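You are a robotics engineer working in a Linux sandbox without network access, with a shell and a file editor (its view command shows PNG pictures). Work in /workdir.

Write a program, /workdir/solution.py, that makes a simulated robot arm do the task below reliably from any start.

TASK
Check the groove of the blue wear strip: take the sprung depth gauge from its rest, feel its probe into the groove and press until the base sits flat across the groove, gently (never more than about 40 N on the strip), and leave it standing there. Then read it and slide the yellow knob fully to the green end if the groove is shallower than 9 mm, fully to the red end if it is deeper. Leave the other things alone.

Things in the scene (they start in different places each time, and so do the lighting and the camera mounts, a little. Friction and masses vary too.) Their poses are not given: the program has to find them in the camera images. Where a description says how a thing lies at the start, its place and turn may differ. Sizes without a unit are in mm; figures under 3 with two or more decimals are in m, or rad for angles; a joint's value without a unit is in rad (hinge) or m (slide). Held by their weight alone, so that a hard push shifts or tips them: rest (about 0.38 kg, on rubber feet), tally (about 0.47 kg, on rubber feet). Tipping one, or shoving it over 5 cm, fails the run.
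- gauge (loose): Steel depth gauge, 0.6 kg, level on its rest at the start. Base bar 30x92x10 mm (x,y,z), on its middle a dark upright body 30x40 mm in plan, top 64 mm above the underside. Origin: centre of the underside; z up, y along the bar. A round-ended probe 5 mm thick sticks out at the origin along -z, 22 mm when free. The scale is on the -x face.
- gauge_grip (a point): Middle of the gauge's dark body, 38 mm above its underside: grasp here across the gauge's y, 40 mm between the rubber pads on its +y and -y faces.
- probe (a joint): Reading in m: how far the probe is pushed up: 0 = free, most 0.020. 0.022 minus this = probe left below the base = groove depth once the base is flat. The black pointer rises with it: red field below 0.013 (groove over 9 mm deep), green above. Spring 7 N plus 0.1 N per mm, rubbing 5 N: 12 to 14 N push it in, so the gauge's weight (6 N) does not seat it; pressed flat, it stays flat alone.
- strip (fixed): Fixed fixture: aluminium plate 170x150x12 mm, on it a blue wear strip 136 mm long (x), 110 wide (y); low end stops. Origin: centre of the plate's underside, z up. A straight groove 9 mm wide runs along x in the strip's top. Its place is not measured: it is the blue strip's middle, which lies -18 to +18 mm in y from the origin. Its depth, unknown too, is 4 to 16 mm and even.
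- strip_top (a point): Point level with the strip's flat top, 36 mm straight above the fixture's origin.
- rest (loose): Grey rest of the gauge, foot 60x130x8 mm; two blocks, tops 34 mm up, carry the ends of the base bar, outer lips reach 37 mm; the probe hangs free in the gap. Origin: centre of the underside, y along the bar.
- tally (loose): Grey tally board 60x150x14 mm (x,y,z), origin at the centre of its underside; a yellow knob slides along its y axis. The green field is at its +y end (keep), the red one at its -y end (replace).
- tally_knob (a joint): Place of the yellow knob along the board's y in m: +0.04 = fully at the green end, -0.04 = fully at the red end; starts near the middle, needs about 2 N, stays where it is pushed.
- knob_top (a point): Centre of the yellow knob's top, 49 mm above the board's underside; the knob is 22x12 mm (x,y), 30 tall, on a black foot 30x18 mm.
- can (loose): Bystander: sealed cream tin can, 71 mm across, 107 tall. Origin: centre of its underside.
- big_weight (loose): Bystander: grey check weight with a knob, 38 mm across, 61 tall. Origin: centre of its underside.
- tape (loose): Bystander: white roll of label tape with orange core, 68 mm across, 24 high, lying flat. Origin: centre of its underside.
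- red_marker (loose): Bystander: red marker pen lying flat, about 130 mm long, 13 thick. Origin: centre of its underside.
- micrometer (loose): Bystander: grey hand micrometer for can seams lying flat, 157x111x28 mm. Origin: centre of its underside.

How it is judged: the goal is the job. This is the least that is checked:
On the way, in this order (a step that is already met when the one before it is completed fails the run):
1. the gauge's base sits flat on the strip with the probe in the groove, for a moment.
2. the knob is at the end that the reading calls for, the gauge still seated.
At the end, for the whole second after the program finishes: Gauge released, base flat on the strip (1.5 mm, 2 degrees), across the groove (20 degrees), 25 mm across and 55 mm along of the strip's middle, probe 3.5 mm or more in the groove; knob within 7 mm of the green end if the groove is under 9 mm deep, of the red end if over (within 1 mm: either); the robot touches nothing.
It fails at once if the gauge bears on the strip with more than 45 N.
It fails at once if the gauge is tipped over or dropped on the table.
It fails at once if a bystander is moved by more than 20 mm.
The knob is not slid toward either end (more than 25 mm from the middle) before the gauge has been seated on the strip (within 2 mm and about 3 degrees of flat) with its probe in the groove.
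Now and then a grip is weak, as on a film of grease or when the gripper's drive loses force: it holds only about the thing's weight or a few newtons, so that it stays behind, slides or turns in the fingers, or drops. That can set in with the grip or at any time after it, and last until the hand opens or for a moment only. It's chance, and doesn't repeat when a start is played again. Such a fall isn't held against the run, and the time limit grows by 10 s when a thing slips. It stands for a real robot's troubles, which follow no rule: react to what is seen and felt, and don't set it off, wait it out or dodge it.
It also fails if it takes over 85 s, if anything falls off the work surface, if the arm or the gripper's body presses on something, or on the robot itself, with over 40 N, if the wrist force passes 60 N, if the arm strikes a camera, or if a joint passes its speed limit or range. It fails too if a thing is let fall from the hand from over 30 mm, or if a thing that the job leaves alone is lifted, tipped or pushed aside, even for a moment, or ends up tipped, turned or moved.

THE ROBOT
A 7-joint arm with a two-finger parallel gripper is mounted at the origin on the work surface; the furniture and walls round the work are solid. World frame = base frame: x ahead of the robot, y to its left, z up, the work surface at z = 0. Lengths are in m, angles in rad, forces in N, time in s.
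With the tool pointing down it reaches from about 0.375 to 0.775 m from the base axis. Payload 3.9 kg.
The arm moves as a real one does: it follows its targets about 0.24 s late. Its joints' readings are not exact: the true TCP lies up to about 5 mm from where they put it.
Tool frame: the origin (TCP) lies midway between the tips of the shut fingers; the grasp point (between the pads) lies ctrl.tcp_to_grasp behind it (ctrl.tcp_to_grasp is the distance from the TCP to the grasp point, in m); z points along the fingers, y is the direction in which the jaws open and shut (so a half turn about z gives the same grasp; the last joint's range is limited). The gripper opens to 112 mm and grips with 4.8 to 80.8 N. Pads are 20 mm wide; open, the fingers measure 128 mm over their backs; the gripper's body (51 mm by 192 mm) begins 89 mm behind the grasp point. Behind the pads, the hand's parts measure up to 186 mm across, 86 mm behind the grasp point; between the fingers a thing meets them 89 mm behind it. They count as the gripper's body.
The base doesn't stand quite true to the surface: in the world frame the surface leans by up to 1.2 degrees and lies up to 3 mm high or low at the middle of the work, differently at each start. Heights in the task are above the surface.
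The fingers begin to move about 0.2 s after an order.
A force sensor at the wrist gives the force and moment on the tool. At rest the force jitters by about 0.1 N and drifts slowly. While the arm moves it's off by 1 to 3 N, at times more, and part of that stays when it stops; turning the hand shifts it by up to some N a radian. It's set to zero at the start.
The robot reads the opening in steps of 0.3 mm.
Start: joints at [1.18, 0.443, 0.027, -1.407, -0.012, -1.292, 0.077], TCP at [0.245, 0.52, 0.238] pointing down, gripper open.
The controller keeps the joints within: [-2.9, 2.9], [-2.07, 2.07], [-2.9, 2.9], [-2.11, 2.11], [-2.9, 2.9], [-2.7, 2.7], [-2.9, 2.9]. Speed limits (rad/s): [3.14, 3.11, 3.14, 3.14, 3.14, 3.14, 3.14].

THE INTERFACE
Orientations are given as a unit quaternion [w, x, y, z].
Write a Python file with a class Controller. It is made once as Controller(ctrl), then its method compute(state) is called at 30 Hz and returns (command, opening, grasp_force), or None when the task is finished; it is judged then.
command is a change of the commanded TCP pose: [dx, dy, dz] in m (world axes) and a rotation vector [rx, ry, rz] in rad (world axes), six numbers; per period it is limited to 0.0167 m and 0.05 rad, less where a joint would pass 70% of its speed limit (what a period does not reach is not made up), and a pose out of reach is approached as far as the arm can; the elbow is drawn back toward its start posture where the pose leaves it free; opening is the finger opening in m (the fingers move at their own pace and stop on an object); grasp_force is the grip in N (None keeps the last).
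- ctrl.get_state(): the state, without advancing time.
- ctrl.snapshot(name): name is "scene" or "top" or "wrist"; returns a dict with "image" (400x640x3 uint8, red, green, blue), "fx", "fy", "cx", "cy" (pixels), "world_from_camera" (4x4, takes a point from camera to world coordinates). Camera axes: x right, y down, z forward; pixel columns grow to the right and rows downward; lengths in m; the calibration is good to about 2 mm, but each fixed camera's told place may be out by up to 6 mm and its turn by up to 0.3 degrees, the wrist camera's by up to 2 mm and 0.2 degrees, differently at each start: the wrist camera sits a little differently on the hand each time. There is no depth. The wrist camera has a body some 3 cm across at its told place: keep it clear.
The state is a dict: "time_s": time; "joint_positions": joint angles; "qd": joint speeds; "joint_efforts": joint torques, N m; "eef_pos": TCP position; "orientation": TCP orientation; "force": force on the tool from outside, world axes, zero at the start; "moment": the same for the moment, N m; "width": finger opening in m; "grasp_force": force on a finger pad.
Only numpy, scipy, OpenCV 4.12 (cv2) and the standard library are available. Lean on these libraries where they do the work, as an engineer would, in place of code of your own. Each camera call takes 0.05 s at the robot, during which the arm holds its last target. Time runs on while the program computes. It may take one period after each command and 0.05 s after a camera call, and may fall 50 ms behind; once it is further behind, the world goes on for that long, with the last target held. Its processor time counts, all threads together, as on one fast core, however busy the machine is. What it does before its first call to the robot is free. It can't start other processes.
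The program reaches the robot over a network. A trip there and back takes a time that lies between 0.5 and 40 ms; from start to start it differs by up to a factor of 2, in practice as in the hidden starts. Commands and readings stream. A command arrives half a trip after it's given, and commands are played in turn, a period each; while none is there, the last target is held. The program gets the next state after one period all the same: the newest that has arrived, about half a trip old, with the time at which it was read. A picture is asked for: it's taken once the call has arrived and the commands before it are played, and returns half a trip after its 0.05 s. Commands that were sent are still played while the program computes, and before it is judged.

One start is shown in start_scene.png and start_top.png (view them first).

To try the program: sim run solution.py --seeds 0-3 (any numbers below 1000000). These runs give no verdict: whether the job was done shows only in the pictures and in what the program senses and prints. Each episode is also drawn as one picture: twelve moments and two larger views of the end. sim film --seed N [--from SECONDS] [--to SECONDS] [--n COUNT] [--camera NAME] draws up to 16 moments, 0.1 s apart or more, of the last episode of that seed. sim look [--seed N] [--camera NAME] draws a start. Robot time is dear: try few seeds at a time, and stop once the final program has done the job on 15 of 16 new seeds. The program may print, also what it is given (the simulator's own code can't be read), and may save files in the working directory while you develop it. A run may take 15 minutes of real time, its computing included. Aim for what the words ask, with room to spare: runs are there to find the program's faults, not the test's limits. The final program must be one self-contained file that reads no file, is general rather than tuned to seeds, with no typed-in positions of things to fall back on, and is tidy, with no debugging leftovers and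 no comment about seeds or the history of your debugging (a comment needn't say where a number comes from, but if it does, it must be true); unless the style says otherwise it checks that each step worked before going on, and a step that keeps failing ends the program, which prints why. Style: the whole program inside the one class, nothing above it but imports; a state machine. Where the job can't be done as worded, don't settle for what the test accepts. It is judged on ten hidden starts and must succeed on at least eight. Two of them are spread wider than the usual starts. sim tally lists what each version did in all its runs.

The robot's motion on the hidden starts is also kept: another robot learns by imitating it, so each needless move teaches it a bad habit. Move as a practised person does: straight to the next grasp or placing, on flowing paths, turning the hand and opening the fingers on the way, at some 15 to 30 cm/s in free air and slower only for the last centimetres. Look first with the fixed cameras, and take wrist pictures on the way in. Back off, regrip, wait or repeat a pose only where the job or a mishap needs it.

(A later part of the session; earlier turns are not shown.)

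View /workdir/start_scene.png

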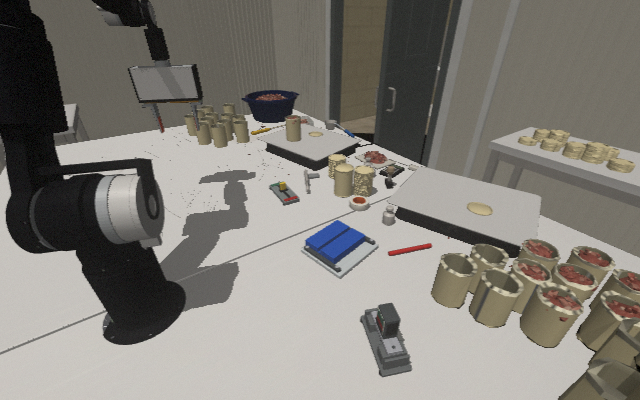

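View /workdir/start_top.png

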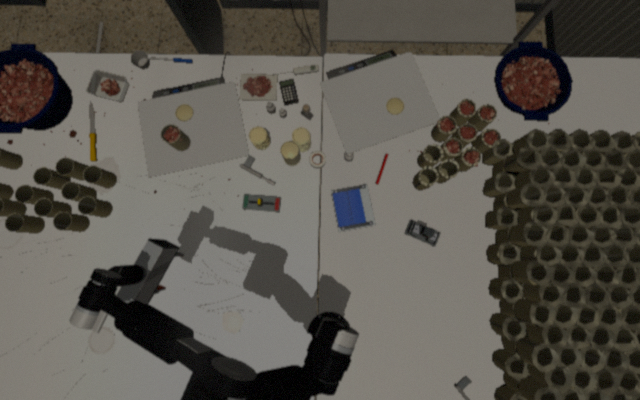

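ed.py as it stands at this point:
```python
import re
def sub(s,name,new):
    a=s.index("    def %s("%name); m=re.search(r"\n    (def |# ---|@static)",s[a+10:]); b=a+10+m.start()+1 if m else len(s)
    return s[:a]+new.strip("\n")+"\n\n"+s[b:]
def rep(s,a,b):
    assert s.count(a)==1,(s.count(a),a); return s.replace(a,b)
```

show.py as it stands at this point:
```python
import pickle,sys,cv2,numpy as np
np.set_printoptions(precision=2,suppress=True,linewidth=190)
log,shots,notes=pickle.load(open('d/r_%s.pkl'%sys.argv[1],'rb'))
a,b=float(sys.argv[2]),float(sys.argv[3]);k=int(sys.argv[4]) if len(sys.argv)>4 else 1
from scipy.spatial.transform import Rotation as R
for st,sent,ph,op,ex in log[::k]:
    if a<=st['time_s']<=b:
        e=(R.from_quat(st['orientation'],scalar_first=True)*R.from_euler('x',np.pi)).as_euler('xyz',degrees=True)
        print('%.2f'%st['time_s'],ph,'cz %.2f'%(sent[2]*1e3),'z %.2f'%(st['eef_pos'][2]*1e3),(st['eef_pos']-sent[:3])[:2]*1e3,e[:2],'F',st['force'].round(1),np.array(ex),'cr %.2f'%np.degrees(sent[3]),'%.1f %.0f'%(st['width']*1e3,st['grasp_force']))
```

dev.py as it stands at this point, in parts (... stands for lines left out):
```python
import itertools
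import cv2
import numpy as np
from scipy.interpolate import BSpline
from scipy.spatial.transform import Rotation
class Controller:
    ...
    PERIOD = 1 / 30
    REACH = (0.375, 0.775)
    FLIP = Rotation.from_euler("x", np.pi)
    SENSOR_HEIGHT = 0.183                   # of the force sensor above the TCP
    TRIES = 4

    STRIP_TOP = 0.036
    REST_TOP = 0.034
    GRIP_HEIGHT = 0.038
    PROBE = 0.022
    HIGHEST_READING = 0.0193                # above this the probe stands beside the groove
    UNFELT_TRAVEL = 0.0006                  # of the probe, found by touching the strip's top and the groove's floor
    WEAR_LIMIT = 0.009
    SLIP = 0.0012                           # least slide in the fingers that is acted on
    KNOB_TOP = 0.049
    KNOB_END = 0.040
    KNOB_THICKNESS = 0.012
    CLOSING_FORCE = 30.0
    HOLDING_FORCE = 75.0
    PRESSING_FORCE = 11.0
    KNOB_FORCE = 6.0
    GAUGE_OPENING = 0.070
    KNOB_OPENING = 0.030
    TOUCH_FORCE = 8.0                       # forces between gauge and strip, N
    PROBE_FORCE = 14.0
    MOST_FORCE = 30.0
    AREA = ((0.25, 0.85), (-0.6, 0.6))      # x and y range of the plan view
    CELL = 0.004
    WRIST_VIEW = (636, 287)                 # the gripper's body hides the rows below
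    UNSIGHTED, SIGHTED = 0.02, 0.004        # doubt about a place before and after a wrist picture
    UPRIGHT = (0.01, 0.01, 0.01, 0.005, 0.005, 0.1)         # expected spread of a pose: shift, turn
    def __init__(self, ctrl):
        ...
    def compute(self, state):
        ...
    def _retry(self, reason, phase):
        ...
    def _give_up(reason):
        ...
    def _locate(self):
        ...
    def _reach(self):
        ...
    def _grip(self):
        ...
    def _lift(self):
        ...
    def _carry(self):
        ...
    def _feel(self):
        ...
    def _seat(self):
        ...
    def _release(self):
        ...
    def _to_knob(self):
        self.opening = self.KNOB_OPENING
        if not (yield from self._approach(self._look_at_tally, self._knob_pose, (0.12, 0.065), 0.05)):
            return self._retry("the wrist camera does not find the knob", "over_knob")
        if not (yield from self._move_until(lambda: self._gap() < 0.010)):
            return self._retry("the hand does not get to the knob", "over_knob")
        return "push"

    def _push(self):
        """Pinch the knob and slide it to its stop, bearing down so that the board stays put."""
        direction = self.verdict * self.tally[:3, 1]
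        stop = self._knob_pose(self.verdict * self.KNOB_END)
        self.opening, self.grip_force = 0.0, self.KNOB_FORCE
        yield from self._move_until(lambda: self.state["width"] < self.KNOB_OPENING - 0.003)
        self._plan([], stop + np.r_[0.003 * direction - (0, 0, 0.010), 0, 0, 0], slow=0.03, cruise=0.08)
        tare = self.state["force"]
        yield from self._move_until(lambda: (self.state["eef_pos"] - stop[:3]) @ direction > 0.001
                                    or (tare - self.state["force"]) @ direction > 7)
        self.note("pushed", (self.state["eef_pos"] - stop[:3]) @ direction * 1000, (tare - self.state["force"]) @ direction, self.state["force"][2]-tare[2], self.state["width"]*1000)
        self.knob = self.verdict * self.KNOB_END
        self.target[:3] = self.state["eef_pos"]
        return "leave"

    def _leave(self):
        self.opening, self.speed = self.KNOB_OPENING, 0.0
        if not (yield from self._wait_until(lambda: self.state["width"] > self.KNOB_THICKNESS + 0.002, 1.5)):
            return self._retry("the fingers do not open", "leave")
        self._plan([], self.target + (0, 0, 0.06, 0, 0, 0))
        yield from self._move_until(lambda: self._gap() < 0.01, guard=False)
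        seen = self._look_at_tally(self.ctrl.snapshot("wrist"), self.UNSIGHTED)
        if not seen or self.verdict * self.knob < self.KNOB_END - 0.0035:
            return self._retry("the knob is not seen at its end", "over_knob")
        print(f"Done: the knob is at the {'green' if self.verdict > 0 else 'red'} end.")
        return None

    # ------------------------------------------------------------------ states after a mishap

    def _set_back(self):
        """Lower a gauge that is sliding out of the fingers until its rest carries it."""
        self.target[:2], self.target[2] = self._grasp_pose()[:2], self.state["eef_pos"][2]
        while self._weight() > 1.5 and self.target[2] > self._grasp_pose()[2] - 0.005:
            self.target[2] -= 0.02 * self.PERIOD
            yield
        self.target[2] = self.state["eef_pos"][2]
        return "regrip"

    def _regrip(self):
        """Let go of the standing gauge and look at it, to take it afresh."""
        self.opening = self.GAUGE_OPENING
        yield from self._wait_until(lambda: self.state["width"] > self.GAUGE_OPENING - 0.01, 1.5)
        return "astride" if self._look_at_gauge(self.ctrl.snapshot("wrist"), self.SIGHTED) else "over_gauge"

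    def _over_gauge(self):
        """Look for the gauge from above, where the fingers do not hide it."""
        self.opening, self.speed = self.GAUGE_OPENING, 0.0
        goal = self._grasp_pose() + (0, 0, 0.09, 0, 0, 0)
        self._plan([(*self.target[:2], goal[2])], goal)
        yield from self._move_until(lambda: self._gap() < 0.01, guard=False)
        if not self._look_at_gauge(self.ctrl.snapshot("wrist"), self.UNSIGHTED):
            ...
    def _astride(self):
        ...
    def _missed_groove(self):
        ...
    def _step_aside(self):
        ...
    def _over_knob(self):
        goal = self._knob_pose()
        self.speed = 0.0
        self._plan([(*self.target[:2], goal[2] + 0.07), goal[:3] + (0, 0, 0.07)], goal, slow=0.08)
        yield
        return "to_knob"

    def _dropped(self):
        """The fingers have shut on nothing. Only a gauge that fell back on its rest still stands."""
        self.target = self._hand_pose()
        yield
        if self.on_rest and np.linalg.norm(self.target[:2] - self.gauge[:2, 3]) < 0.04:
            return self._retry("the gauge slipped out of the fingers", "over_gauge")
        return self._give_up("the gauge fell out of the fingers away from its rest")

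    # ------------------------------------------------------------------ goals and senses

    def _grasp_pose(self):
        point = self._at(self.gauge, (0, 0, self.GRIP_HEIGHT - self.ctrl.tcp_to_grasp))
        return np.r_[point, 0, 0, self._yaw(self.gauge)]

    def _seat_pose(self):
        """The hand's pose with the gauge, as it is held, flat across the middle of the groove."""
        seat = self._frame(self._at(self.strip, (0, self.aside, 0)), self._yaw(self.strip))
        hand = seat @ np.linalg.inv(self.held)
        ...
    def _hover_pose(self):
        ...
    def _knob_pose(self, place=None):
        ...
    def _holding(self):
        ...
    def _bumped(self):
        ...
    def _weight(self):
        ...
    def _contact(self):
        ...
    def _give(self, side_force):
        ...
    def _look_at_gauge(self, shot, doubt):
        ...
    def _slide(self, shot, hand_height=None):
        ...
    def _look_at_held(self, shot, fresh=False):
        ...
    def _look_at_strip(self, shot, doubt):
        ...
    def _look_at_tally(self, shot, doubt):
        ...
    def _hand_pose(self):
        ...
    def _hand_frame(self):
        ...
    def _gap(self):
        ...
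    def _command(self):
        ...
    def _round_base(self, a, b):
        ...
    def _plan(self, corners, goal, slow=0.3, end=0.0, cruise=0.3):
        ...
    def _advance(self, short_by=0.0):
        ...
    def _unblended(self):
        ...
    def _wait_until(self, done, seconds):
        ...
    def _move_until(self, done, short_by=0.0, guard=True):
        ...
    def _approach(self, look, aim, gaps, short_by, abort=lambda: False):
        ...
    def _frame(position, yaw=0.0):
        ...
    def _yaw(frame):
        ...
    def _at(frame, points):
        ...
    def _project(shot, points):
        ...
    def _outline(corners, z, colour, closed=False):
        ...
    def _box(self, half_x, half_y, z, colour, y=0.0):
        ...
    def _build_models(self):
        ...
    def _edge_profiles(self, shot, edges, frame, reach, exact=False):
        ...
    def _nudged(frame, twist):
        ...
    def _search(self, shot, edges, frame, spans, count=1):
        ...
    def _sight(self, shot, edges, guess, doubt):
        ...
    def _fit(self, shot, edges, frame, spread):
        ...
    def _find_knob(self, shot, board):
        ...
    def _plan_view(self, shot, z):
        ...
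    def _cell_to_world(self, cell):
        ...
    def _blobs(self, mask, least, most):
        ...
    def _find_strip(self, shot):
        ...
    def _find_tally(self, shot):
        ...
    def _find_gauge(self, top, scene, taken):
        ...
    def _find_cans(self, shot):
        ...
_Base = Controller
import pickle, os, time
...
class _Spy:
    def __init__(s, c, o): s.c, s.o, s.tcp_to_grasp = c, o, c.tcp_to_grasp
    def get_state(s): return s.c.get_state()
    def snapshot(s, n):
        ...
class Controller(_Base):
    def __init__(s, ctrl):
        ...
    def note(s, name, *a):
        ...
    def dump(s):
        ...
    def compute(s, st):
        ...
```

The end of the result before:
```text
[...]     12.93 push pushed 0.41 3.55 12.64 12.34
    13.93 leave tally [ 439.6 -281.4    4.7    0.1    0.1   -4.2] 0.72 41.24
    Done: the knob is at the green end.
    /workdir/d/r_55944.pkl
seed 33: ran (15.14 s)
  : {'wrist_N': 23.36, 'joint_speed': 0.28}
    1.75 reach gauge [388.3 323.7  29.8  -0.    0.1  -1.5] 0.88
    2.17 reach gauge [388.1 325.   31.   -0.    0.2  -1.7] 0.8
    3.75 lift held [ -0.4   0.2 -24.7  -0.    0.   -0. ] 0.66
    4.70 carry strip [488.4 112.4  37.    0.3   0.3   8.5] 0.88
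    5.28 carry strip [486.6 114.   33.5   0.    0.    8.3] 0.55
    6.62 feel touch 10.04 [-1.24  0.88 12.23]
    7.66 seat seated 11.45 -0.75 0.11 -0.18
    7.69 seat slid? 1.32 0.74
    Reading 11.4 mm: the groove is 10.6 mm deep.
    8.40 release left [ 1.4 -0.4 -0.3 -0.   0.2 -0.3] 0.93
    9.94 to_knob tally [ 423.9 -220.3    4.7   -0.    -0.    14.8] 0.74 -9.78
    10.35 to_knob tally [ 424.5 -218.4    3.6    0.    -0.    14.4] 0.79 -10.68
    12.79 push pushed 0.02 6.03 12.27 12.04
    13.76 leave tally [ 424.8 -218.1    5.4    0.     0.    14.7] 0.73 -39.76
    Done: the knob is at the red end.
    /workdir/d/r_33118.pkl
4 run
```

```bash
cd /workdir; cat > kn.py <<'E'
import pickle,numpy as np,sys
np.set_printoptions(precision=1,suppress=True,linewidth=170)
for id in sys.argv[1:]:
    log,shots,notes=pickle.load(open(f'd/r_{id}.pkl','rb'))
    b=[n for n in notes if n[0]=='tally'][1][4][0]
    first=None
    for st,sent,ph,op,ex in log[::3]:
        if ph in('push','leave'):
            if first is None: first=st['force']; t0=st['time_s']
            print(ph,round(st['time_s'],2),(st['eef_pos']-b[:3,3])@b[:3,:3]*1000,(sent[:3]-b[:3,3])@b[:3,:3]*1000,(st['force']-first)@b[:3,:3],round(st['width']*1000,1))
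E
python3 kn.py 83419 33118
```

```text
push 12.11 [ 0.7 10.9 44.9] [ 0.  11.5 38. ] [0. 0. 0.] 30.1
push 12.21 [ 0.3 11.4 41.6] [ 0.  11.5 38. ] [ 0.5 -0.4  0.5] 30.1
push 12.31 [ 0.1 11.9 40.2] [ 0.  11.5 38. ] [ 0.6 -0.3  0.5] 29.8
push 12.41 [-0.2 12.3 39.6] [ 0.   8.9 37.5] [ 0.9 -0.2  0.4] 21.4
push 12.51 [-0.4 12.2 39.2] [-0.   1.1 36.1] [ 0.9 -0.4  4.8] 12.0
push 12.61 [-0.4 12.1 38.4] [-0.  -6.8 34.6] [ 1.9  1.8 12.6] 12.0
push 12.71 [-1.4  9.4 35.5] [ -0.  -14.7  33.2] [ 3.6  2.  13.5] 12.0
push 12.81 [-2.4  3.6 33.3] [ -0.  -22.6  31.8] [ 3.   2.1 13.1] 12.0
push 12.91 [-3.  -2.9 31.8] [ -0.  -30.4  30.3] [ 2.8  2.3 13.1] 12.0
push 13.01 [-3.5 -9.9 30.3] [ -0.  -35.1  29.5] [ 2.1  2.3 12.5] 12.0
push 13.11 [ -3.8 -17.4  28.9] [ -0.  -38.1  28.9] [ 1.4  2.4 11.1] 12.0
push 13.21 [ -4.  -23.7  27.8] [ -0.  -41.   28.4] [ 0.1  1.5 12.5] 12.0
push 13.31 [ -4.1 -28.4  27. ] [ -0.  -43.2  28. ] [ 0.5  2.  12.6] 12.0
push 13.41 [ -4.1 -32.1  26.2] [ -0.  -43.2  28. ] [ 0.6  1.7 12.2] 12.0
push 13.51 [ -4.2 -35.   25.8] [ -0.  -43.2  28. ] [ 0.3  1.6 12.1] 12.0
push 13.61 [ -4.2 -36.5  25.5] [ -0.  -43.2  28. ] [ 0.6  1.8 11.6] 12.0
push 13.71 [ -4.2 -37.2  25.4] [ -0.  -43.2  28. ] [ 0.1  1.8 12.4] 12.0
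push 13.81 [ -4.2 -37.6  25.4] [ -0.  -43.2  28. ] [-0.1  2.  13.1] 12.0
push 13.91 [ -4.2 -37.8  25.4] [ -0.  -43.2  28. ] [-0.1  1.6 13.3] 12.0
push 14.01 [ -4.2 -38.   25.3] [ -0.  -43.2  28. ] [-0.3  1.6 13.7] 12.0
push 14.11 [ -4.1 -38.1  25.3] [ -0.  -43.2  28. ] [-0.7  1.7 13.5] 12.0
push 14.21 [ -4.1 -38.2  25.3] [ -0.  -43.2  28. ] [-0.9  1.6 13.5] 12.0
push 14.31 [ -4.1 -38.3  25.3] [ -0.  -43.2  28. ] [-1.1  1.7 13.6] 12.0
leave 14.41 [ -4.1 -38.5  25.3] [ -4.1 -38.4  25.3] [-1.2  1.8 13.2] 12.0
leave 14.51 [ -4.1 -38.4  25.3] [ -4.1 -38.4  25.3] [-1.7  0.7 13.3] 12.0
leave 14.61 [ -4.  -38.5  25. ] [ -4.1 -38.4  26.2] [ 0.8 -0.3  0.4] 14.1
leave 14.71 [ -4.2 -38.6  24.7] [ -4.1 -38.4  34.2] [ 0.6 -0.2  0.2] 24.7
leave 14.81 [ -4.6 -38.3  24.7] [ -4.1 -38.4  50.2] [0.7 0.  0.2] 29.2
leave 14.91 [ -5.8 -39.3  27. ] [ -4.  -38.4  68.6] [ 0.6  0.8 -0.4] 29.8
leave 15.01 [ -6.4 -40.9  37.5] [ -4.  -38.4  80.6] [ 1.  -1.4 -0.5] 30.1
leave 15.11 [ -4.9 -39.   53.7] [ -4.  -38.4  85.3] [ 0.3 -0.5  1.1] 30.1
leave 15.21 [ -4.2 -37.7  68.4] [ -4.  -38.4  85.3] [ 0.2 -0.3  1.1] 30.1
push 10.82 [  0.3 -11.   46.1] [ -0.  -10.8  38. ] [0. 0. 0.] 30.1
push 10.93 [  0.2 -10.8  42.1] [ -0.  -10.8  38. ] [0.  0.  0.3] 30.1
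push 11.03 [  0.4 -10.8  40.4] [ -0.  -10.8  38. ] [-0.1  0.1  0.1] 30.1
push 11.12 [  0.5 -10.7  39.6] [ -0.  -11.7  37.7] [-0.2  0.1  0.1] 25.0
push 11.22 [  0.6 -10.5  39.2] [ -0.  -18.5  35.6] [-0.4 -0.   0.4] 13.5
push 11.32 [  0.5 -10.8  38.8] [ -0.  -26.1  33.3] [ 1.6  2.4 11. ] 12.0
push 11.43 [ -0.2 -12.4  37.2] [ -0.  -33.3  31.1] [ 1.6  3.  11.4] 12.0
push 11.53 [ -0.3 -17.7  35.3] [ -0.  -36.5  30.1] [ 0.5  2.9 11.5] 12.0
push 11.62 [ -0.3 -24.1  33.2] [ -0.  -39.3  29.2] [-0.3  2.8 11.7] 12.0
push 11.72 [ -0.2 -29.4  31.6] [ -0.  -42.2  28.3] [ 0.2  2.2 12.4] 12.0
push 11.82 [ -0.1 -33.6  30.4] [ -0.  -43.2  28. ] [-0.4  2.2 11.5] 12.0
push 11.93 [ -0.  -37.   29.4] [ -0.  -43.2  28. ] [-0.6  1.5 11.9] 12.0
push 12.03 [  0.  -39.3  28.7] [ -0.  -43.2  28. ] [-0.3  1.9 11.8] 12.0
push 12.12 [  0.  -40.1  28.3] [ -0.  -43.2  28. ] [-0.1  3.1 12.1] 12.0
push 12.22 [  0.1 -40.1  28. ] [ -0.  -43.2  28. ] [-0.2  4.  12.1] 12.0
push 12.32 [  0.1 -40.1  27.9] [ -0.  -43.2  28. ] [-0.6  4.2 12.2] 12.0
push 12.43 [  0.1 -40.1  27.8] [ -0.  -43.2  28. ] [-0.9  4.8 13. ] 12.0
push 12.53 [  0.1 -40.2  27.7] [ -0.  -43.2  28. ] [-0.7  5.1 13.1] 12.0
push 12.62 [  0.2 -40.2  27.6] [ -0.  -43.2  28. ] [-1.4  5.6 12. ] 12.0
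push 12.72 [  0.2 -40.2  27.5] [ -0.  -43.2  28. ] [-1.6  5.7 12.5] 12.0
leave 12.82 [  0.2 -40.2  27.4] [  0.2 -40.2  27.5] [-1.8  6.2 11.5] 12.0
leave 12.93 [  0.3 -40.2  27.4] [  0.2 -40.2  27.5] [-2.7  5.5 12.7] 12.0
leave 13.03 [  0.4 -40.2  27.3] [  0.2 -40.2  27.5] [-1.9  3.4  3.8] 12.3
leave 13.12 [  0.3 -40.   27. ] [  0.2 -40.2  32.8] [-0.3 -0.2  0.3] 20.8
leave 13.22 [ -0.  -39.8  26.8] [  0.2 -40.2  46.1] [-0.2  0.1  0.1] 28.6
leave 13.32 [ -0.3 -39.9  28. ] [  0.2 -40.2  65.3] [ 0.2 -0.8 -0.3] 29.8
leave 13.43 [ -3.  -37.6  35.5] [  0.2 -40.2  79.5] [-0.4  0.5 -0.5] 30.1
leave 13.53 [ -1.8 -38.5  50.2] [  0.2 -40.2  87. ] [-0.1 -0.7 -0.4] 30.1
leave 13.62 [ -0.6 -39.5  65. ] [  0.2 -40.2  87.5] [-0.3 -0.1  0.6] 30.1
leave 13.72 [ -0.1 -40.1  76.3] [  0.2 -40.2  87.5] [-0.1  0.1  1. ] 30.1
```

```bash
cd /workdir; python3 - <<'E'
from ed import *
s=open('head.part').read()
s=sub(s,'_push','''
    def _push(self):
        """Pinch the knob and slide it until its stop is felt, bearing down so that the board stays put."""
        direction = self.verdict * self.tally[:3, 1]
        stop = self._knob_pose(self.verdict * self.KNOB_END)
        self.opening, self.grip_force = 0.0, self.KNOB_FORCE
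        yield from self._move_until(lambda: self.state["width"] < self.KNOB_OPENING - 0.003)
        tare = self.state["force"]

        def at_stop():
            beyond = (self.state["eef_pos"] - stop[:3]) @ direction
            return beyond > 0.002 or (tare - self.state["force"]) @ direction > (5 if beyond > -0.004 else 10)

        self._plan([], stop + np.r_[0.012 * direction - (0, 0, 0.010), 0, 0, 0], slow=0.025, cruise=0.08)
        yield from self._move_until(at_stop)
        self.note("pushed", (self.state["eef_pos"] - stop[:3]) @ direction * 1000, (tare - self.state["force"]) @ direction, self.state["force"][2]-tare[2], self.state["width"]*1000)
        self.knob = self.verdict * self.KNOB_END
        self.target[:3] = self.state["eef_pos"]
        return "leave"
''')
open('head.part','w').write(s)
E
cat head.part vis.part hook.part > dev.py; sim run dev.py --seeds 23,33,34,35 | grep -v "drawn\|carry slid? -\?0\.[0-5]\|printed\|weight"| sed 's/peaks.*limit)//'; python3 kn.py 83419 33118
```

```text
seed 23: ran (15.79 s)
  : {'wrist_N': 19.21, 'joint_speed': 0.38}
    3.21 reach gauge [ 527.  -186.9   39.5    0.    -0.   -20.5] 0.91
    3.62 reach gauge [ 527.6 -186.4   40.5    0.     0.   -20.7] 0.96
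    5.19 lift held [  1.9   0.4 -23.8   0.   -0.   -0. ] 0.92
    6.28 carry strip [495.4  63.8  38.   -0.    0.1  -1. ] 0.61
    6.82 carry strip [496.1  63.   40.1  -0.    0.1  -1.1] 0.63
    8.39 feel touch 6.35 [-1.62  0.33 12.26]
    9.29 seat seated 6.69 0.67 0.82 -0.22
    9.32 seat slid? -0.29 0.87
    Reading 6.7 mm: the groove is 15.3 mm deep.
    10.03 release left [ 1.2 -0.2 -1.1 -0.   0.1  0.2] 0.98
    11.22 to_knob tally [514.6 271.4   5.5  -0.   -0.  -23.9] 0.77 11.19
    11.60 to_knob tally [514.7 272.1   6.2  -0.1  -0.1 -24. ] 0.72 11.76
    13.44 push pushed -1.09 7.08 12.59 12.04
    14.41 leave tally [514.6 271.5   5.8  -0.1  -0.2 -23.7] 0.69 -38.37
    Done: the knob is at the red end.
    /workdir/d/r_83419.pkl
seed 33: ran (14.24 s)
  : {'wrist_N': 23.36, 'joint_speed': 0.28}
    1.75 reach gauge [388.3 323.7  29.8  -0.    0.1  -1.5] 0.88
    2.17 reach gauge [388.1 325.   31.   -0.    0.2  -1.7] 0.8
    3.75 lift held [ -0.4   0.2 -24.7  -0.    0.   -0. ] 0.66
    4.70 carry strip [488.4 112.4  37.    0.3   0.3   8.5] 0.88
    5.28 carry strip [486.6 114.   33.5   0.    0.    8.3] 0.55
    6.62 feel touch 10.04 [-1.24  0.88 12.23]
    7.66 seat seated 11.45 -0.75 0.11 -0.18
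    7.69 seat slid? 1.32 0.74
    Reading 11.4 mm: the groove is 10.6 mm deep.
    8.40 release left [ 1.4 -0.4 -0.3 -0.   0.2 -0.3] 0.93
    9.94 to_knob tally [ 423.9 -220.3    4.7   -0.    -0.    14.8] 0.74 -9.78
    10.35 to_knob tally [ 424.5 -218.4    3.6    0.    -0.    14.4] 0.79 -10.68
    11.89 push pushed 0.13 6.23 12.14 12.04
    12.86 leave tally [ 425.  -219.7    5.4    0.     0.    14.2] 0.74 -39.52
    Done: the knob is at the red end.
    /workdir/d/r_33118.pkl
seed 34: ran (17.76 s)
  : {'wrist_N': 22.02, 'joint_speed': 0.24}
    1.77 reach gauge [413.8 302.3  32.8   0.   -0.1   2.4] 0.72
    2.18 reach gauge [413.7 303.4  32.9   0.   -0.1   2.3] 0.7
    3.76 lift held [  2.    1.3 -41.8   0.   -0.    0. ] 0.9
    3.8 s: the gauge does not come up with the hand; trying again.
    4.71 regrip gauge [412.1 308.9  34.5   0.   -0.    5.1] 0.34
    5.42 over_gauge gauge [413.2 281.5  32.    0.   -0.    2.3] 0.89
    7.59 lift held [  0.4   1.1 -24.9  -0.   -0.    0. ] 0.81
    8.73 carry strip [446.5   1.3  35.5   0.2   0.3   4.6] 0.77
    9.32 carry strip [445.2   1.9  33.    0.    0.    4.6] 0.56
    10.73 feel touch 7.5 [-0.59  0.05 11.28]
    11.40 seat seated 7.69 0.41 0.0 0.06
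    11.43 seat slid? 0.42 0.93
    Reading 7.7 mm: the groove is 14.3 mm deep.
    12.14 release left [ 0.2 -0.4 -1.3 -0.   0.2 -0.4] 0.96
    13.42 to_knob tally [ 379.6 -236.8    1.3    0.     0.   -10.9] 0.84 -1.64
    13.82 to_knob tally [ 379.6 -236.1    0.4    0.     0.1  -11. ] 0.79 -1.99
    15.41 push pushed -0.36 9.11 12.08 12.04
    16.38 leave tally [ 379.  -237.9    0.     0.     0.1  -10.8] 0.75 -39.39
    Done: the knob is at the red end.
    /workdir/d/r_17285.pkl
seed 35: ran (14.62 s)
  : {'wrist_N': 21.11, 'joint_speed': 0.36}
    2.23 reach gauge [521.6 243.7  33.5  -0.   -0.  -29.1] 0.84
    2.61 reach gauge [521.3 244.4  33.8  -0.    0.1 -29.1] 0.86
    4.17 lift held [  1.3   0.1 -21.1   0.   -0.    0. ] 0.75
    5.65 carry strip [ 486.3 -134.8   34.8    0.2    0.3   -1.3] 0.76
    6.22 carry strip [ 484.8 -133.7   34.2    0.     0.    -0.9] 0.56
    7.29 feel touch 16.19 [-0.99  0.61 12.54]
    8.36 seat seated 16.89 -0.05 0.1 0.01
    8.39 seat slid? 0.02 0.92
    Reading 16.9 mm: the groove is 5.1 mm deep.
    9.09 release left [ 0.7  0.6 -1.3  0.   0.1  0.2] 0.91
    10.27 to_knob tally [ 357.8 -307.8   -0.2    0.    -0.   -43.9] 0.83 9.07
    10.67 to_knob tally [ 358.6 -307.4   -0.5    0.1    0.   -43.9] 0.69 9.32
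    12.28 push pushed 0.9 6.25 11.2 12.04
    13.24 leave tally [ 360.6 -307.     0.5    0.1    0.1  -44.3] 0.72 40.41
    Done: the knob is at the green end.
    /workdir/d/r_9322.pkl
4 run
push 12.01 [ 0.9 10.7 46.9] [ 0.  11.3 38. ] [0. 0. 0.] 30.1
push 12.11 [ 0.5 11.1 42.5] [ 0.  11.4 38. ] [-0.   0.2  0.2] 30.1
push 12.21 [ 0.2 11.6 40.5] [ 0.  11.4 38. ] [ 0.3 -0.2  0.5] 30.1
push 12.31 [-0.  12.  39.7] [ 0.  10.5 37.9] [ 0.4 -0.1  0.5] 25.0
push 12.41 [-0.3 12.2 39.3] [-0.   3.5 36.8] [0.9 0.2 0.7] 13.5
push 12.51 [-0.3 12.  38.9] [-0.  -4.4 35.5] [ 0.5  0.7 12.9] 12.0
push 12.61 [-1.  10.7 36.6] [ -0.  -12.3  34.3] [ 3.6  2.5 12.8] 12.0
push 12.71 [-2.2  5.5 34.1] [ -0.  -20.2  33. ] [ 3.7  2.  13.5] 12.0
push 12.81 [-2.8 -0.8 32.7] [ -0.  -28.1  31.8] [ 2.9  2.3 12.9] 12.0
push 12.91 [-3.4 -7.6 31.5] [ -0.  -36.   30.6] [ 2.8  2.5 12.6] 12.0
push 13.01 [ -3.8 -15.2  30.2] [ -0.  -42.8  29.5] [ 0.8  2.5 12.7] 12.0
push 13.11 [ -4.  -23.   28.9] [ -0.  -45.3  29.1] [ 0.8  2.8 11.3] 12.0
push 13.21 [ -4.1 -30.1  27.9] [ -0.  -47.7  28.7] [-0.4  1.7 12.6] 12.0
push 13.31 [ -4.1 -35.2  27.1] [ -0.  -50.2  28.3] [ 0.   2.1 12.7] 12.0
push 13.41 [ -4.2 -38.9  26.5] [ -0.  -52.4  28. ] [ 0.3  2.  12.3] 12.0
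leave 13.51 [ -4.  -39.6  26.4] [ -4.1 -39.3  26.4] [-0.8  7.4 12.3] 12.0
leave 13.61 [ -4.  -40.   26.3] [ -4.1 -39.3  26.4] [ 0.5  6.3 12.6] 12.0
leave 13.71 [ -4.4 -40.3  26.1] [ -4.1 -39.3  27.3] [-0.3 -1.7 -1.6] 14.1
leave 13.81 [ -5.  -39.8  26.1] [ -4.1 -39.3  35.3] [ 0.4  0.  -0.4] 24.7
leave 13.91 [ -5.5 -40.6  26.5] [ -4.1 -39.3  51.3] [ 0.4 -0.7 -0. ] 29.2
leave 14.01 [ -5.6 -41.5  28.6] [ -4.  -39.3  69.7] [ 0.7  0.1 -0.2] 29.8
leave 14.11 [ -5.6 -41.5  38.1] [ -4.  -39.4  81.7] [ 0.2 -0.2 -1.2] 30.1
leave 14.21 [ -4.7 -39.9  54. ] [ -4.  -39.4  86.4] [ 0.4 -0.5  1.2] 30.1
leave 14.31 [ -4.  -38.7  69. ] [ -4.  -39.4  86.4] [0.2 0.8 0.1] 30.1
push 10.82 [  0.3 -11.   46.1] [ -0.  -10.8  38. ] [0. 0. 0.] 30.1
push 10.93 [  0.2 -10.8  42.1] [ -0.  -10.8  38. ] [0.  0.  0.3] 30.1
push 11.03 [  0.4 -10.8  40.4] [ -0.  -10.8  38. ] [-0.1  0.1  0.1] 30.1
push 11.12 [  0.5 -10.7  39.6] [ -0.  -11.7  37.8] [-0.2  0.1  0.1] 25.0
push 11.22 [  0.6 -10.5  39.2] [ -0.  -18.6  36.1] [-0.3 -0.   0.4] 13.5
push 11.32 [  0.5 -10.8  38.9] [ -0.  -26.4  34.2] [ 1.7  2.3 11. ] 12.0
push 11.43 [ -0.1 -12.6  37.4] [ -0.  -34.2  32.4] [ 1.3  3.  11.3] 12.0
push 11.53 [  0.  -18.2  35.8] [ -0.  -41.5  30.6] [ 0.   3.  11.3] 12.0
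push 11.62 [  0.2 -25.7  34.1] [ -0.  -44.6  29.8] [-0.9  3.  11.6] 12.0
push 11.72 [  0.3 -32.6  32.4] [ -0.  -47.   29.3] [ 0.2  2.2 12.4] 12.0
push 11.82 [  0.4 -37.9  31.1] [ -0.  -49.4  28.7] [ 0.1  2.1 11.4] 12.0
leave 11.93 [  0.1 -40.7  30. ] [  0.3 -40.3  30.4] [ 0.3  5.8 12. ] 12.0
leave 12.03 [ -0.  -41.7  29. ] [  0.3 -40.3  30.4] [ 0.6  5.6 11.4] 12.0
leave 12.12 [  0.1 -41.7  29. ] [  0.3 -40.3  30.4] [-0.5  3.7  4.3] 12.3
leave 12.22 [ -0.4 -42.   28.8] [  0.3 -40.3  35.7] [0.  0.2 0.4] 20.8
leave 12.32 [ -1.3 -41.2  28.3] [  0.3 -40.3  49.1] [-0.5 -0.2 -0.3] 28.6
leave 12.43 [ -1.2 -41.3  31. ] [  0.3 -40.3  68.3] [ 0.  -1.4 -0.1] 29.8
leave 12.53 [ -3.5 -39.   39.2] [  0.3 -40.3  82.4] [-0.8  0.3 -0.3] 30.1
leave 12.62 [ -1.7 -38.9  53.7] [  0.3 -40.3  89.9] [-0.3  0.1  0.4] 30.1
leave 12.72 [ -0.2 -39.2  68.4] [  0.3 -40.3  90.4] [-1.   1.1  0.2] 30.1
leave 12.82 [  0.6 -39.6  79.6] [  0.3 -40.3  90.4] [0.7 0.4 1.1] 30.1
```

```bash
cd /workdir; sim film --seed 34 --from 2.8 --to 7.6 --n 16; python3 show.py 17285 3.0 5.4 2
```

```text
picture: /workdir/pics/part_2_34.png
3.02 grip cz 59.43 z 60.87 [0.05 0.6 ] [ 0.1  -0.06] F [ 0.  -0.1 -0.2] [0 0] cr 0.00 70.1 0
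3.09 grip cz 59.43 z 60.46 [0.06 0.5 ] [ 0.06 -0.05] F [-0.2  0.1 -0.2] [0 0] cr 0.00 68.0 0
3.16 grip cz 61.43 z 60.07 [0.02 0.39] [ 0.03 -0.04] F [-0.1 -0.  -0.1] [0 0] cr 0.00 61.4 0
3.23 grip cz 61.43 z 59.70 [-0.03  0.26] [-0.01 -0.02] F [-0.3  0.3 -0.4] [0 0] cr 0.00 53.3 0
3.29 grip cz 61.43 z 59.40 [-0.1   0.13] [-0.05  0.  ] F [-0.2  0.2 -0.3] [0 0] cr 0.00 45.2 0
3.36 lift cz 62.32 z 59.25 [-0.03  0.13] [-0.07  0.01] F [-1.4 -0.1  4.8] [0 0] cr 0.00 39.7 30
3.42 lift cz 66.76 z 59.19 [0.06 0.14] [-0.1   0.02] F [-5.9 -1.9 17.9] [0 0] cr 0.00 39.7 30
3.49 lift cz 74.76 z 59.24 [0.15 0.2 ] [-0.11  0.02] F [-3.3 -1.9  6.5] [0 0] cr 0.00 39.7 30
3.56 lift cz 86.32 z 59.38 [0.38 0.34] [-0.11 -0.  ] F [ 0.4  0.3 -6.6] [0 0] cr 0.00 39.7 30
3.62 lift cz 99.30 z 61.05 [-0.52 -0.31] [-0.2   0.11] F [-0.1  1.4 -4. ] [0 0] cr 0.00 39.7 30
3.69 lift cz 109.45 z 65.52 [-2.45 -1.85] [-0.33  0.32] F [ 0.3  0.2 -5.3] [0 0] cr 0.00 39.7 37
3.76 set_back cz 98.45 z 73.62 [-3.04 -2.46] [-0.37  0.39] F [ 1.1 -0.6 -4.4] [0 0] cr 0.00 39.7 37
3.91 set_back cz 71.62 z 96.33 [-0.88 -1.02] [-0.13  0.07] F [-0.3 -0.4 -3.5] [0 0] cr 0.00 39.1 37
3.98 regrip cz 100.16 z 102.41 [0.59 0.24] [ 0.07 -0.19] F [0.9 0.7 1.8] [0 0] cr 0.00 25.9 0
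4.04 regrip cz 100.16 z 102.00 [1.38 1.27] [ 0.2 -0.3] F [0.5 0.4 1.3] [0 0] cr 0.00 9.3 0
4.11 regrip cz 100.16 z 100.13 [2.18 2.4 ] [ 0.32 -0.41] F [ 0.7 -0.1  1.8] [0 0] cr 0.00 2.4 2
4.17 regrip cz 100.16 z 100.04 [2.56 1.69] [ 0.24 -0.42] F [-3.6 -2.3 12.1] [0 0] cr 0.00 0.9 6
4.24 regrip cz 100.16 z 99.99 [2.41 2.85] [ 0.33 -0.42] F [ 1.   5.5 14.9] [0 0] cr 0.00 5.7 8
4.31 regrip cz 100.16 z 99.93 [2.08 3.82] [ 0.37 -0.4 ] F [ 0.3  8.2 21.7] [0 0] cr 0.00 13.2 11
4.38 regrip cz 100.16 z 100.20 [2.  4.7] [ 0.43 -0.43] F [-0.6 14.5 18.4] [0 0] cr 0.00 21.4 9
4.44 regrip cz 100.16 z 100.34 [1.62 5.68] [ 0.5  -0.41] F [ 0.1 10.1 11.8] [0 0] cr 0.00 29.5 6
4.51 regrip cz 100.16 z 100.41 [1.7  5.81] [ 0.49 -0.41] F [-0.4  9.7 10.7] [0 0] cr 0.00 37.9 5
4.58 regrip cz 100.16 z 100.49 [1.96 5.72] [ 0.48 -0.43] F [-0.8  9.3  9.7] [0 0] cr 0.00 46.4 5
4.64 regrip cz 100.16 z 100.42 [1.87 4.57] [ 0.34 -0.36] F [0.5 1.5 1.4] [0 0] cr 0.00 54.5 1
4.71 over_gauge cz 101.05 z 100.35 [1.84 2.39] [ 0.12 -0.25] F [ 0.7 -0.1  0.3] [0 0] cr 0.00 62.9 0
4.85 over_gauge cz 105.50 z 100.30 [1.61 1.59] [ 0.08 -0.2 ] F [0.5 1.5 1. ] [0 0] cr 0.00 69.5 1
4.92 over_gauge cz 113.50 z 100.32 [0.84 0.52] [-0.02 -0.1 ] F [ 0.1  0.  -0.3] [0 0] cr 0.00 69.8 0
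4.98 over_gauge cz 125.05 z 101.05 [ 0.27 -0.17] [-0.08 -0.02] F [ 0.3  0.4 -0.5] [0 0] cr 0.00 69.8 0
5.05 over_gauge cz 135.74 z 102.97 [-0.85 -1.09] [-0.16  0.1 ] F [ 0.3  0.  -0.8] [0 0] cr 0.00 70.1 0
5.12 over_gauge cz 143.56 z 106.96 [-2.55 -2.39] [-0.29  0.29] F [-0.3 -0.4 -1.5] [0 0] cr 0.00 70.1 0
5.18 over_gauge cz 148.38 z 114.38 [-2.3  -2.08] [-0.27  0.26] F [ 0.7 -0.  -0.6] [0 0] cr 0.00 70.1 0
5.25 over_gauge cz 149.43 z 123.49 [-1.18 -1.05] [-0.15  0.11] F [ 0.   0.  -0.5] [0 0] cr 0.00 70.1 0
5.32 over_gauge cz 149.43 z 132.17 [-0.35 -0.24] [-0.04 -0.02] F [ 0.6  0.1 -0.5] [0 0] cr 0.00 70.1 0
5.38 over_gauge cz 149.43 z 139.07 [0.12 0.21] [ 0.03 -0.1 ] F [-0.   0.4  1. ] [0 0] cr 0.00 70.1 0
```

View /workdir/pics/part_2_34.png

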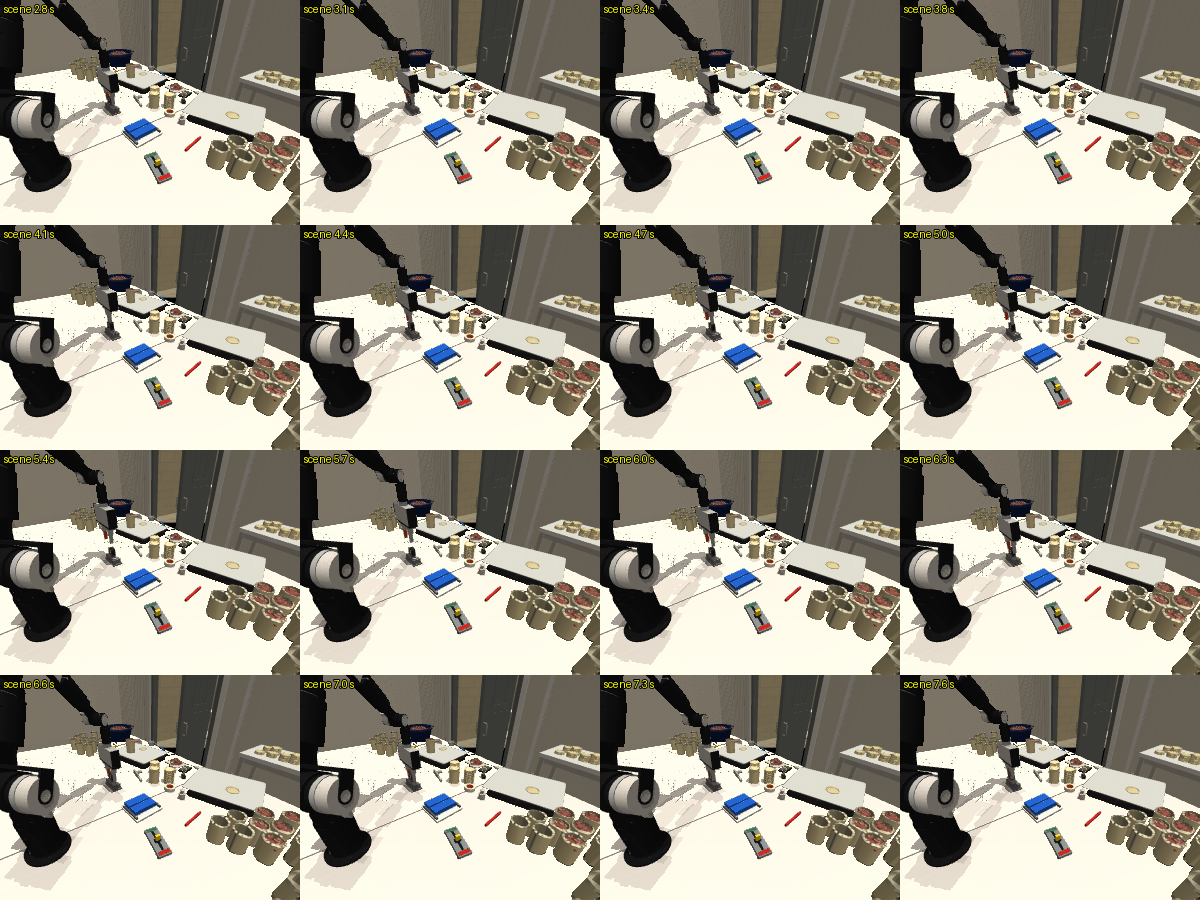

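```bash
cd /workdir; python3 - <<'E'
from ed import *
s=open('head.part').read()
s=sub(s,'_set_back','''
    def _set_back(self):
        """Lower a gauge that is sliding out of the fingers until its rest carries it.

        The hand first comes to a stop high enough for the fingers to shut clear of the gauge, should they lose it.
        """
        grasp = self._grasp_pose()
        self.target[:3] = *grasp[:2], self.gauge[2, 3] + self.GAUGE_HEIGHT + 0.008
        yield from self._wait_until(lambda: not self._holding(), 0.4)
        while self._holding() and self._weight() > 1.5 and self.target[2] > grasp[2] - 0.005:
            self.target[2] -= 0.03 * self.PERIOD
            yield
        if not self._holding():
            return "dropped"
        self.target[2] = self.state["eef_pos"][2]
        return "regrip"
''')
s=sub(s,'_dropped','''
    def _dropped(self):
        """The fingers have shut on nothing. Only a gauge that fell straight down on its rest or the strip stands."""
        below = self.gauge if self.on_rest else self.strip
        self.target = self._hand_pose()
        self.target[2] = max(self.target[2], below[2, 3] + self.GAUGE_HEIGHT + self.PROBE) + 0.005
        yield from self._wait_until(lambda: self.state["eef_pos"][2] > self.target[2] - 0.015, 1.0)
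        if np.linalg.norm(self.target[:2] - below[:2, 3]) > 0.04:
            return self._give_up("the gauge fell out of the fingers on the way to the strip")
        if not self.on_rest:
            self.gauge = self.strip.copy()
        return self._retry("the gauge slipped out of the fingers", "over_gauge")
''')
s=rep(s,"    GRIP_HEIGHT = 0.038\n","    GAUGE_HEIGHT = 0.064\n    GRIP_HEIGHT = 0.038\n")
open('head.part','w').write(s)
E
cat > emu.part <<'E'

_Hook = Controller
class Controller(_Hook):
    def __init__(s, ctrl):
        _Hook.__init__(s, ctrl); s.spent=False; s.n=0; s.lastphase=None
        if MODE=='miss': s.aside=0.0; s.bias=0.007
    def _look_at_strip(s, shot, doubt):
        r=_Hook._look_at_strip(s, shot, doubt)
        if MODE=='miss' and r: s.strip=s.strip@s._frame((0,s.bias,0))
        return r
    def compute(s, st):
        r=_Hook.compute(s, st)
        if s.phase!=s.lastphase: print('%.2f'%st['time_s'],'>',s.phase); s.lastphase=s.phase
        if r is None or s.spent: return r
        c,o,f=r
        if s.n and o>0.05: s.spent=True; return r
        z=st['eef_pos'][2]
        if MODE=='stay' and (s.n or s.phase=='lift'):
            s.n+=1
            if z<s.gauge[2,3]+0.058: o=0.0405
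            else: s.spent=True
        if MODE=='press' and (s.n or s.phase=='seat'):
            s.n+=1; o=0.0400
        if MODE=='feel' and (s.n or s.phase=='feel'):
            s.n+=1; o=0.0402
        return c,o,f
E
mk(){ (cat head.part vis.part hook.part; echo "MODE='$1'"; cat emu.part) > emu.py; echo "== $1"; sim run emu.py --seeds $2 | grep -v "drawn\|carry slid? -\?0\.[0-5]\|printed\|to_knob t"| sed 's/peaks.*limit)//'; }
mk stay 34; mk miss 35; mk press 33; mk feel 30
```

```text
== stay
seed 34: ran (17.1 s)
  : {'wrist_N': 20.04, 'joint_speed': 0.24}
    0.00 > locate
    0.24 > reach
    1.77 reach gauge [413.8 302.3  32.8   0.   -0.1   2.4] 0.72
    2.18 reach gauge [413.7 303.4  32.9   0.   -0.1   2.3] 0.7
    2.83 > grip
    3.36 > lift
    3.76 lift weight 0.41 0.0
    3.8 s: the gauge does not come up with the hand; trying again.
    3.76 > set_back
    4.19 > dropped
    4.4 s: the gauge slipped out of the fingers; trying again.
    4.39 > over_gauge
    4.83 over_gauge gauge [413.1 302.5  33.1   0.    0.    2.2] 0.75
    4.83 > astride
    6.04 > grip
    6.58 > lift
    6.97 lift weight 7.13 74.98
    6.97 lift held [  1.1   1.2 -24.9  -0.   -0.   -0. ] 0.77
    6.97 > carry
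    8.18 carry strip [446.5   1.4  35.9   0.2   0.3   4.6] 0.76
    8.76 carry strip [445.    1.9  33.    0.    0.    4.6] 0.55
    9.07 > feel
    10.17 feel touch 8.21 [-1.6   0.95 10.72]
    10.17 > seat
    10.73 seat seated 7.71 1.1 0.0 0.04
    10.77 seat slid? 0.23 0.92
    Reading 7.7 mm: the groove is 14.3 mm deep.
    10.77 > release
    11.48 release left [ 0.1 -0.6 -1.2 -0.   0.2 -0.3] 0.96
    11.70 > to_knob
    13.58 > push
    14.75 push pushed -0.37 7.95 11.9 12.04
    14.75 > leave
    15.72 leave tally [ 379.2 -238.1    0.3    0.1    0.1  -10.6] 0.76 -39.29
    Done: the knob is at the red end.
    /workdir/d/r_17285.pkl
    15.72 > None
1 run
== miss
seed 35: ran (19.2 s)
  : {'wrist_N': 24.37, 'joint_speed': 0.36}
    0.00 > locate
    0.23 > reach
    2.23 reach gauge [521.6 243.7  33.5  -0.   -0.  -29.1] 0.84
    2.61 reach gauge [521.3 244.4  33.8  -0.    0.1 -29.1] 0.86
    3.27 > grip
    3.81 > lift
    4.17 lift weight 7.12 74.99
    4.17 lift held [  1.3   0.1 -21.1   0.   -0.    0. ] 0.75
    4.17 > carry
    5.65 carry strip [ 486.3 -134.8   34.8    0.2    0.3   -1.3] 0.76
    6.22 carry strip [ 485.1 -134.    33.1    0.     0.    -1. ] 0.55
    6.53 > feel
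    7.06 feel touch 22.64 [-1.51  0.22 13.02]
    7.09 feel slid? 0.13 0.81
    7.1 s: the probe missed the groove; trying again.
    7.09 > step_aside
    7.79 step_aside held [  0.9   0.  -22.5   0.   -0.    0. ] 0.76
    7.79 step_aside strip [ 485.2 -133.6   33.5    0.     0.1   -0.9] 0.6
    7.79 step_aside slid? 0.04 0.76
    7.79 > feel
    8.50 feel touch 20.63 [ 0.76  0.03 13.24]
    8.50 > seat
    9.83 seat seated 21.01 0.28 0.13 0.08
    9.8 s: the probe missed the groove; trying again.
    9.83 > step_aside
    10.53 step_aside held [  0.9   0.2 -22.3   0.   -0.    0. ] 0.83
    10.53 step_aside strip [ 485.  -133.5   35.2    0.1    0.5   -0.9] 0.74
    10.53 step_aside slid? 0.13 0.83
    10.53 > feel
    11.43 feel touch 14.23 [-0.97 -3.42 11.35]
    11.43 > seat
    12.93 seat seated 17.1 -2.04 0.46 0.22
    12.97 seat slid? 0.38 0.96
    Reading 17.1 mm: the groove is 4.9 mm deep.
    12.97 > release
    13.68 release left [ 1.5 -5.  -1.1  0.  -0.2 -0.4] 0.78
    13.88 > to_knob
    15.68 > push
    16.85 push pushed 0.87 6.41 11.27 12.04
    16.85 > leave
    17.82 leave tally [ 360.3 -307.     0.4    0.1    0.1  -44.1] 0.7 40.47
    Done: the knob is at the green end.
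    /workdir/d/r_9322.pkl
    17.82 > None
1 run
== press
seed 33: ran (25.27 s)
  : {'wrist_N': 16.79, 'joint_speed': 0.28}
    0.00 > locate
    0.25 > reach
    1.75 reach gauge [388.3 323.7  29.8  -0.    0.1  -1.5] 0.88
    2.17 reach gauge [388.1 325.   31.   -0.    0.2  -1.7] 0.8
    2.82 > grip
    3.35 > lift
    3.75 lift weight 7.45 75.0
    3.75 lift held [  1.9   0.4 -30.6   0.   -0.   -0. ] 0.82
    3.75 > carry
    4.70 carry strip [488.3 112.4  37.    0.3   0.3   8.5] 0.88
    5.28 carry strip [486.6 114.   33.5   0.    0.    8.3] 0.55
    5.59 > feel
    6.59 feel touch 11.2 [-0.46  0.84 12.28]
    6.59 > seat
    10.66 seat seated 28.52 -16.72 0.0 -0.1
    10.7 s: the gauge slid in the fingers, which spoils the reading; trying again.
    10.69 > regrip
    11.09 regrip gauge [486.9 114.5  35.8   0.   -0.    8.3] 0.56
    11.09 > astride
    11.60 > grip
    12.13 > step_aside
    12.73 step_aside held [ -1.3   0.2 -27.8  -0.   -0.    0. ] 0.66
    12.73 step_aside strip [486.5 114.6  34.2  -0.   -0.1   8.5] 0.61
    12.73 step_aside slid? -0.16 0.67
    12.73 > feel
    13.78 feel touch 10.83 [-1.02  0.01 11.93]
    13.78 > seat
    14.91 seat seated 12.37 -0.51 0.85 -0.14
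    14.94 seat slid? 4.31 0.67
    14.9 s: the gauge slid in the fingers, which spoils the reading; trying again.
    14.94 > regrip
    15.35 regrip gauge [487.8 115.5  36.1  -0.    0.    7.8] 0.54
    15.35 > grip
    15.96 > step_aside
    16.56 step_aside held [  1.1   0.3 -28.9  -0.   -0.   -0. ] 0.71
    16.56 step_aside strip [486.4 114.6  33.8  -0.   -0.1   8.4] 0.77
    16.56 step_aside slid? -0.06 0.7
    16.56 > feel
    17.77 feel touch 11.64 [-1.99  0.2  11.85]
    17.77 > seat
    18.67 seat seated 11.01 1.68 0.9 -0.28
    18.70 seat slid? 1.0 0.58
    Reading 11.0 mm: the groove is 11.0 mm deep.
    18.70 > release
    19.41 release left [ 1.8 -0.4  2.3  0.  -0.3 -1.1] 0.92
    19.62 > to_knob
    21.85 > push
    22.92 push pushed 0.03 6.61 11.17 12.04
    22.92 > leave
    23.88 leave tally [ 424.9 -219.8    5.3    0.     0.    14.2] 0.74 -39.48
    Done: the knob is at the red end.
    /workdir/d/r_33118.pkl
    23.88 > None
1 run
== feel
seed 30: ran (20.82 s)
  : {'wrist_N': 24.12, 'joint_speed': 0.21}
    0.00 > locate
    0.26 > reach
    1.96 reach gauge [432.5 210.8  28.8   0.   -0.2   2. ] 0.73
    2.38 reach gauge [431.6 212.4  28.1   0.   -0.4   2.2] 0.82
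    3.06 > grip
    3.59 > lift
    3.99 lift weight 7.07 74.68
    3.99 lift held [ -0.7   0.2 -26.3  -0.    0.    0. ] 0.77
    3.99 > carry
    5.17 carry strip [491.1 -83.3  36.4   0.   -0.    2.9] 0.79
    5.76 carry strip [489.7 -81.8  33.4  -0.   -0.    3. ] 0.57
    6.08 > feel
    6.71 feel touch 20.7 [-0.3   0.33  8.7 ]
    6.71 > seat
    10.18 seat seated 33.31 -12.01 0.0 -0.14
    10.2 s: the gauge slid in the fingers, which spoils the reading; trying again.
    10.21 > regrip
    10.64 regrip gauge [490.6 -82.8  35.5   0.    0.    2. ] 0.58
    10.64 > astride
    11.12 > grip
    11.66 > step_aside
    12.26 step_aside held [ -0.2   0.4 -27.7  -0.   -0.   -0. ] 0.79
    12.26 step_aside strip [489.2 -81.2  35.4  -0.    0.2   3. ] 0.73
    12.26 step_aside slid? -0.04 0.79
    12.26 > feel
    13.17 feel touch 13.58 [-1.06  0.98 12.32]
    13.17 > seat
    14.40 seat seated 14.98 -0.46 0.68 -0.21
    14.43 seat slid? 0.11 0.86
    Reading 15.0 mm: the groove is 7.0 mm deep.
    14.43 > release
    15.15 release left [ 2.1 -0.4  0.9  0.  -0.  -0.3] 0.98
    15.36 > to_knob
    17.12 > push
    18.42 push pushed 1.03 8.79 12.58 12.04
    18.42 > leave
    19.42 leave tally [ 439.7 -279.4    4.7    0.1    0.1   -4.5] 0.72 41.13
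    Done: the knob is at the green end.
    /workdir/d/r_55944.pkl
    19.42 > None
1 run
```

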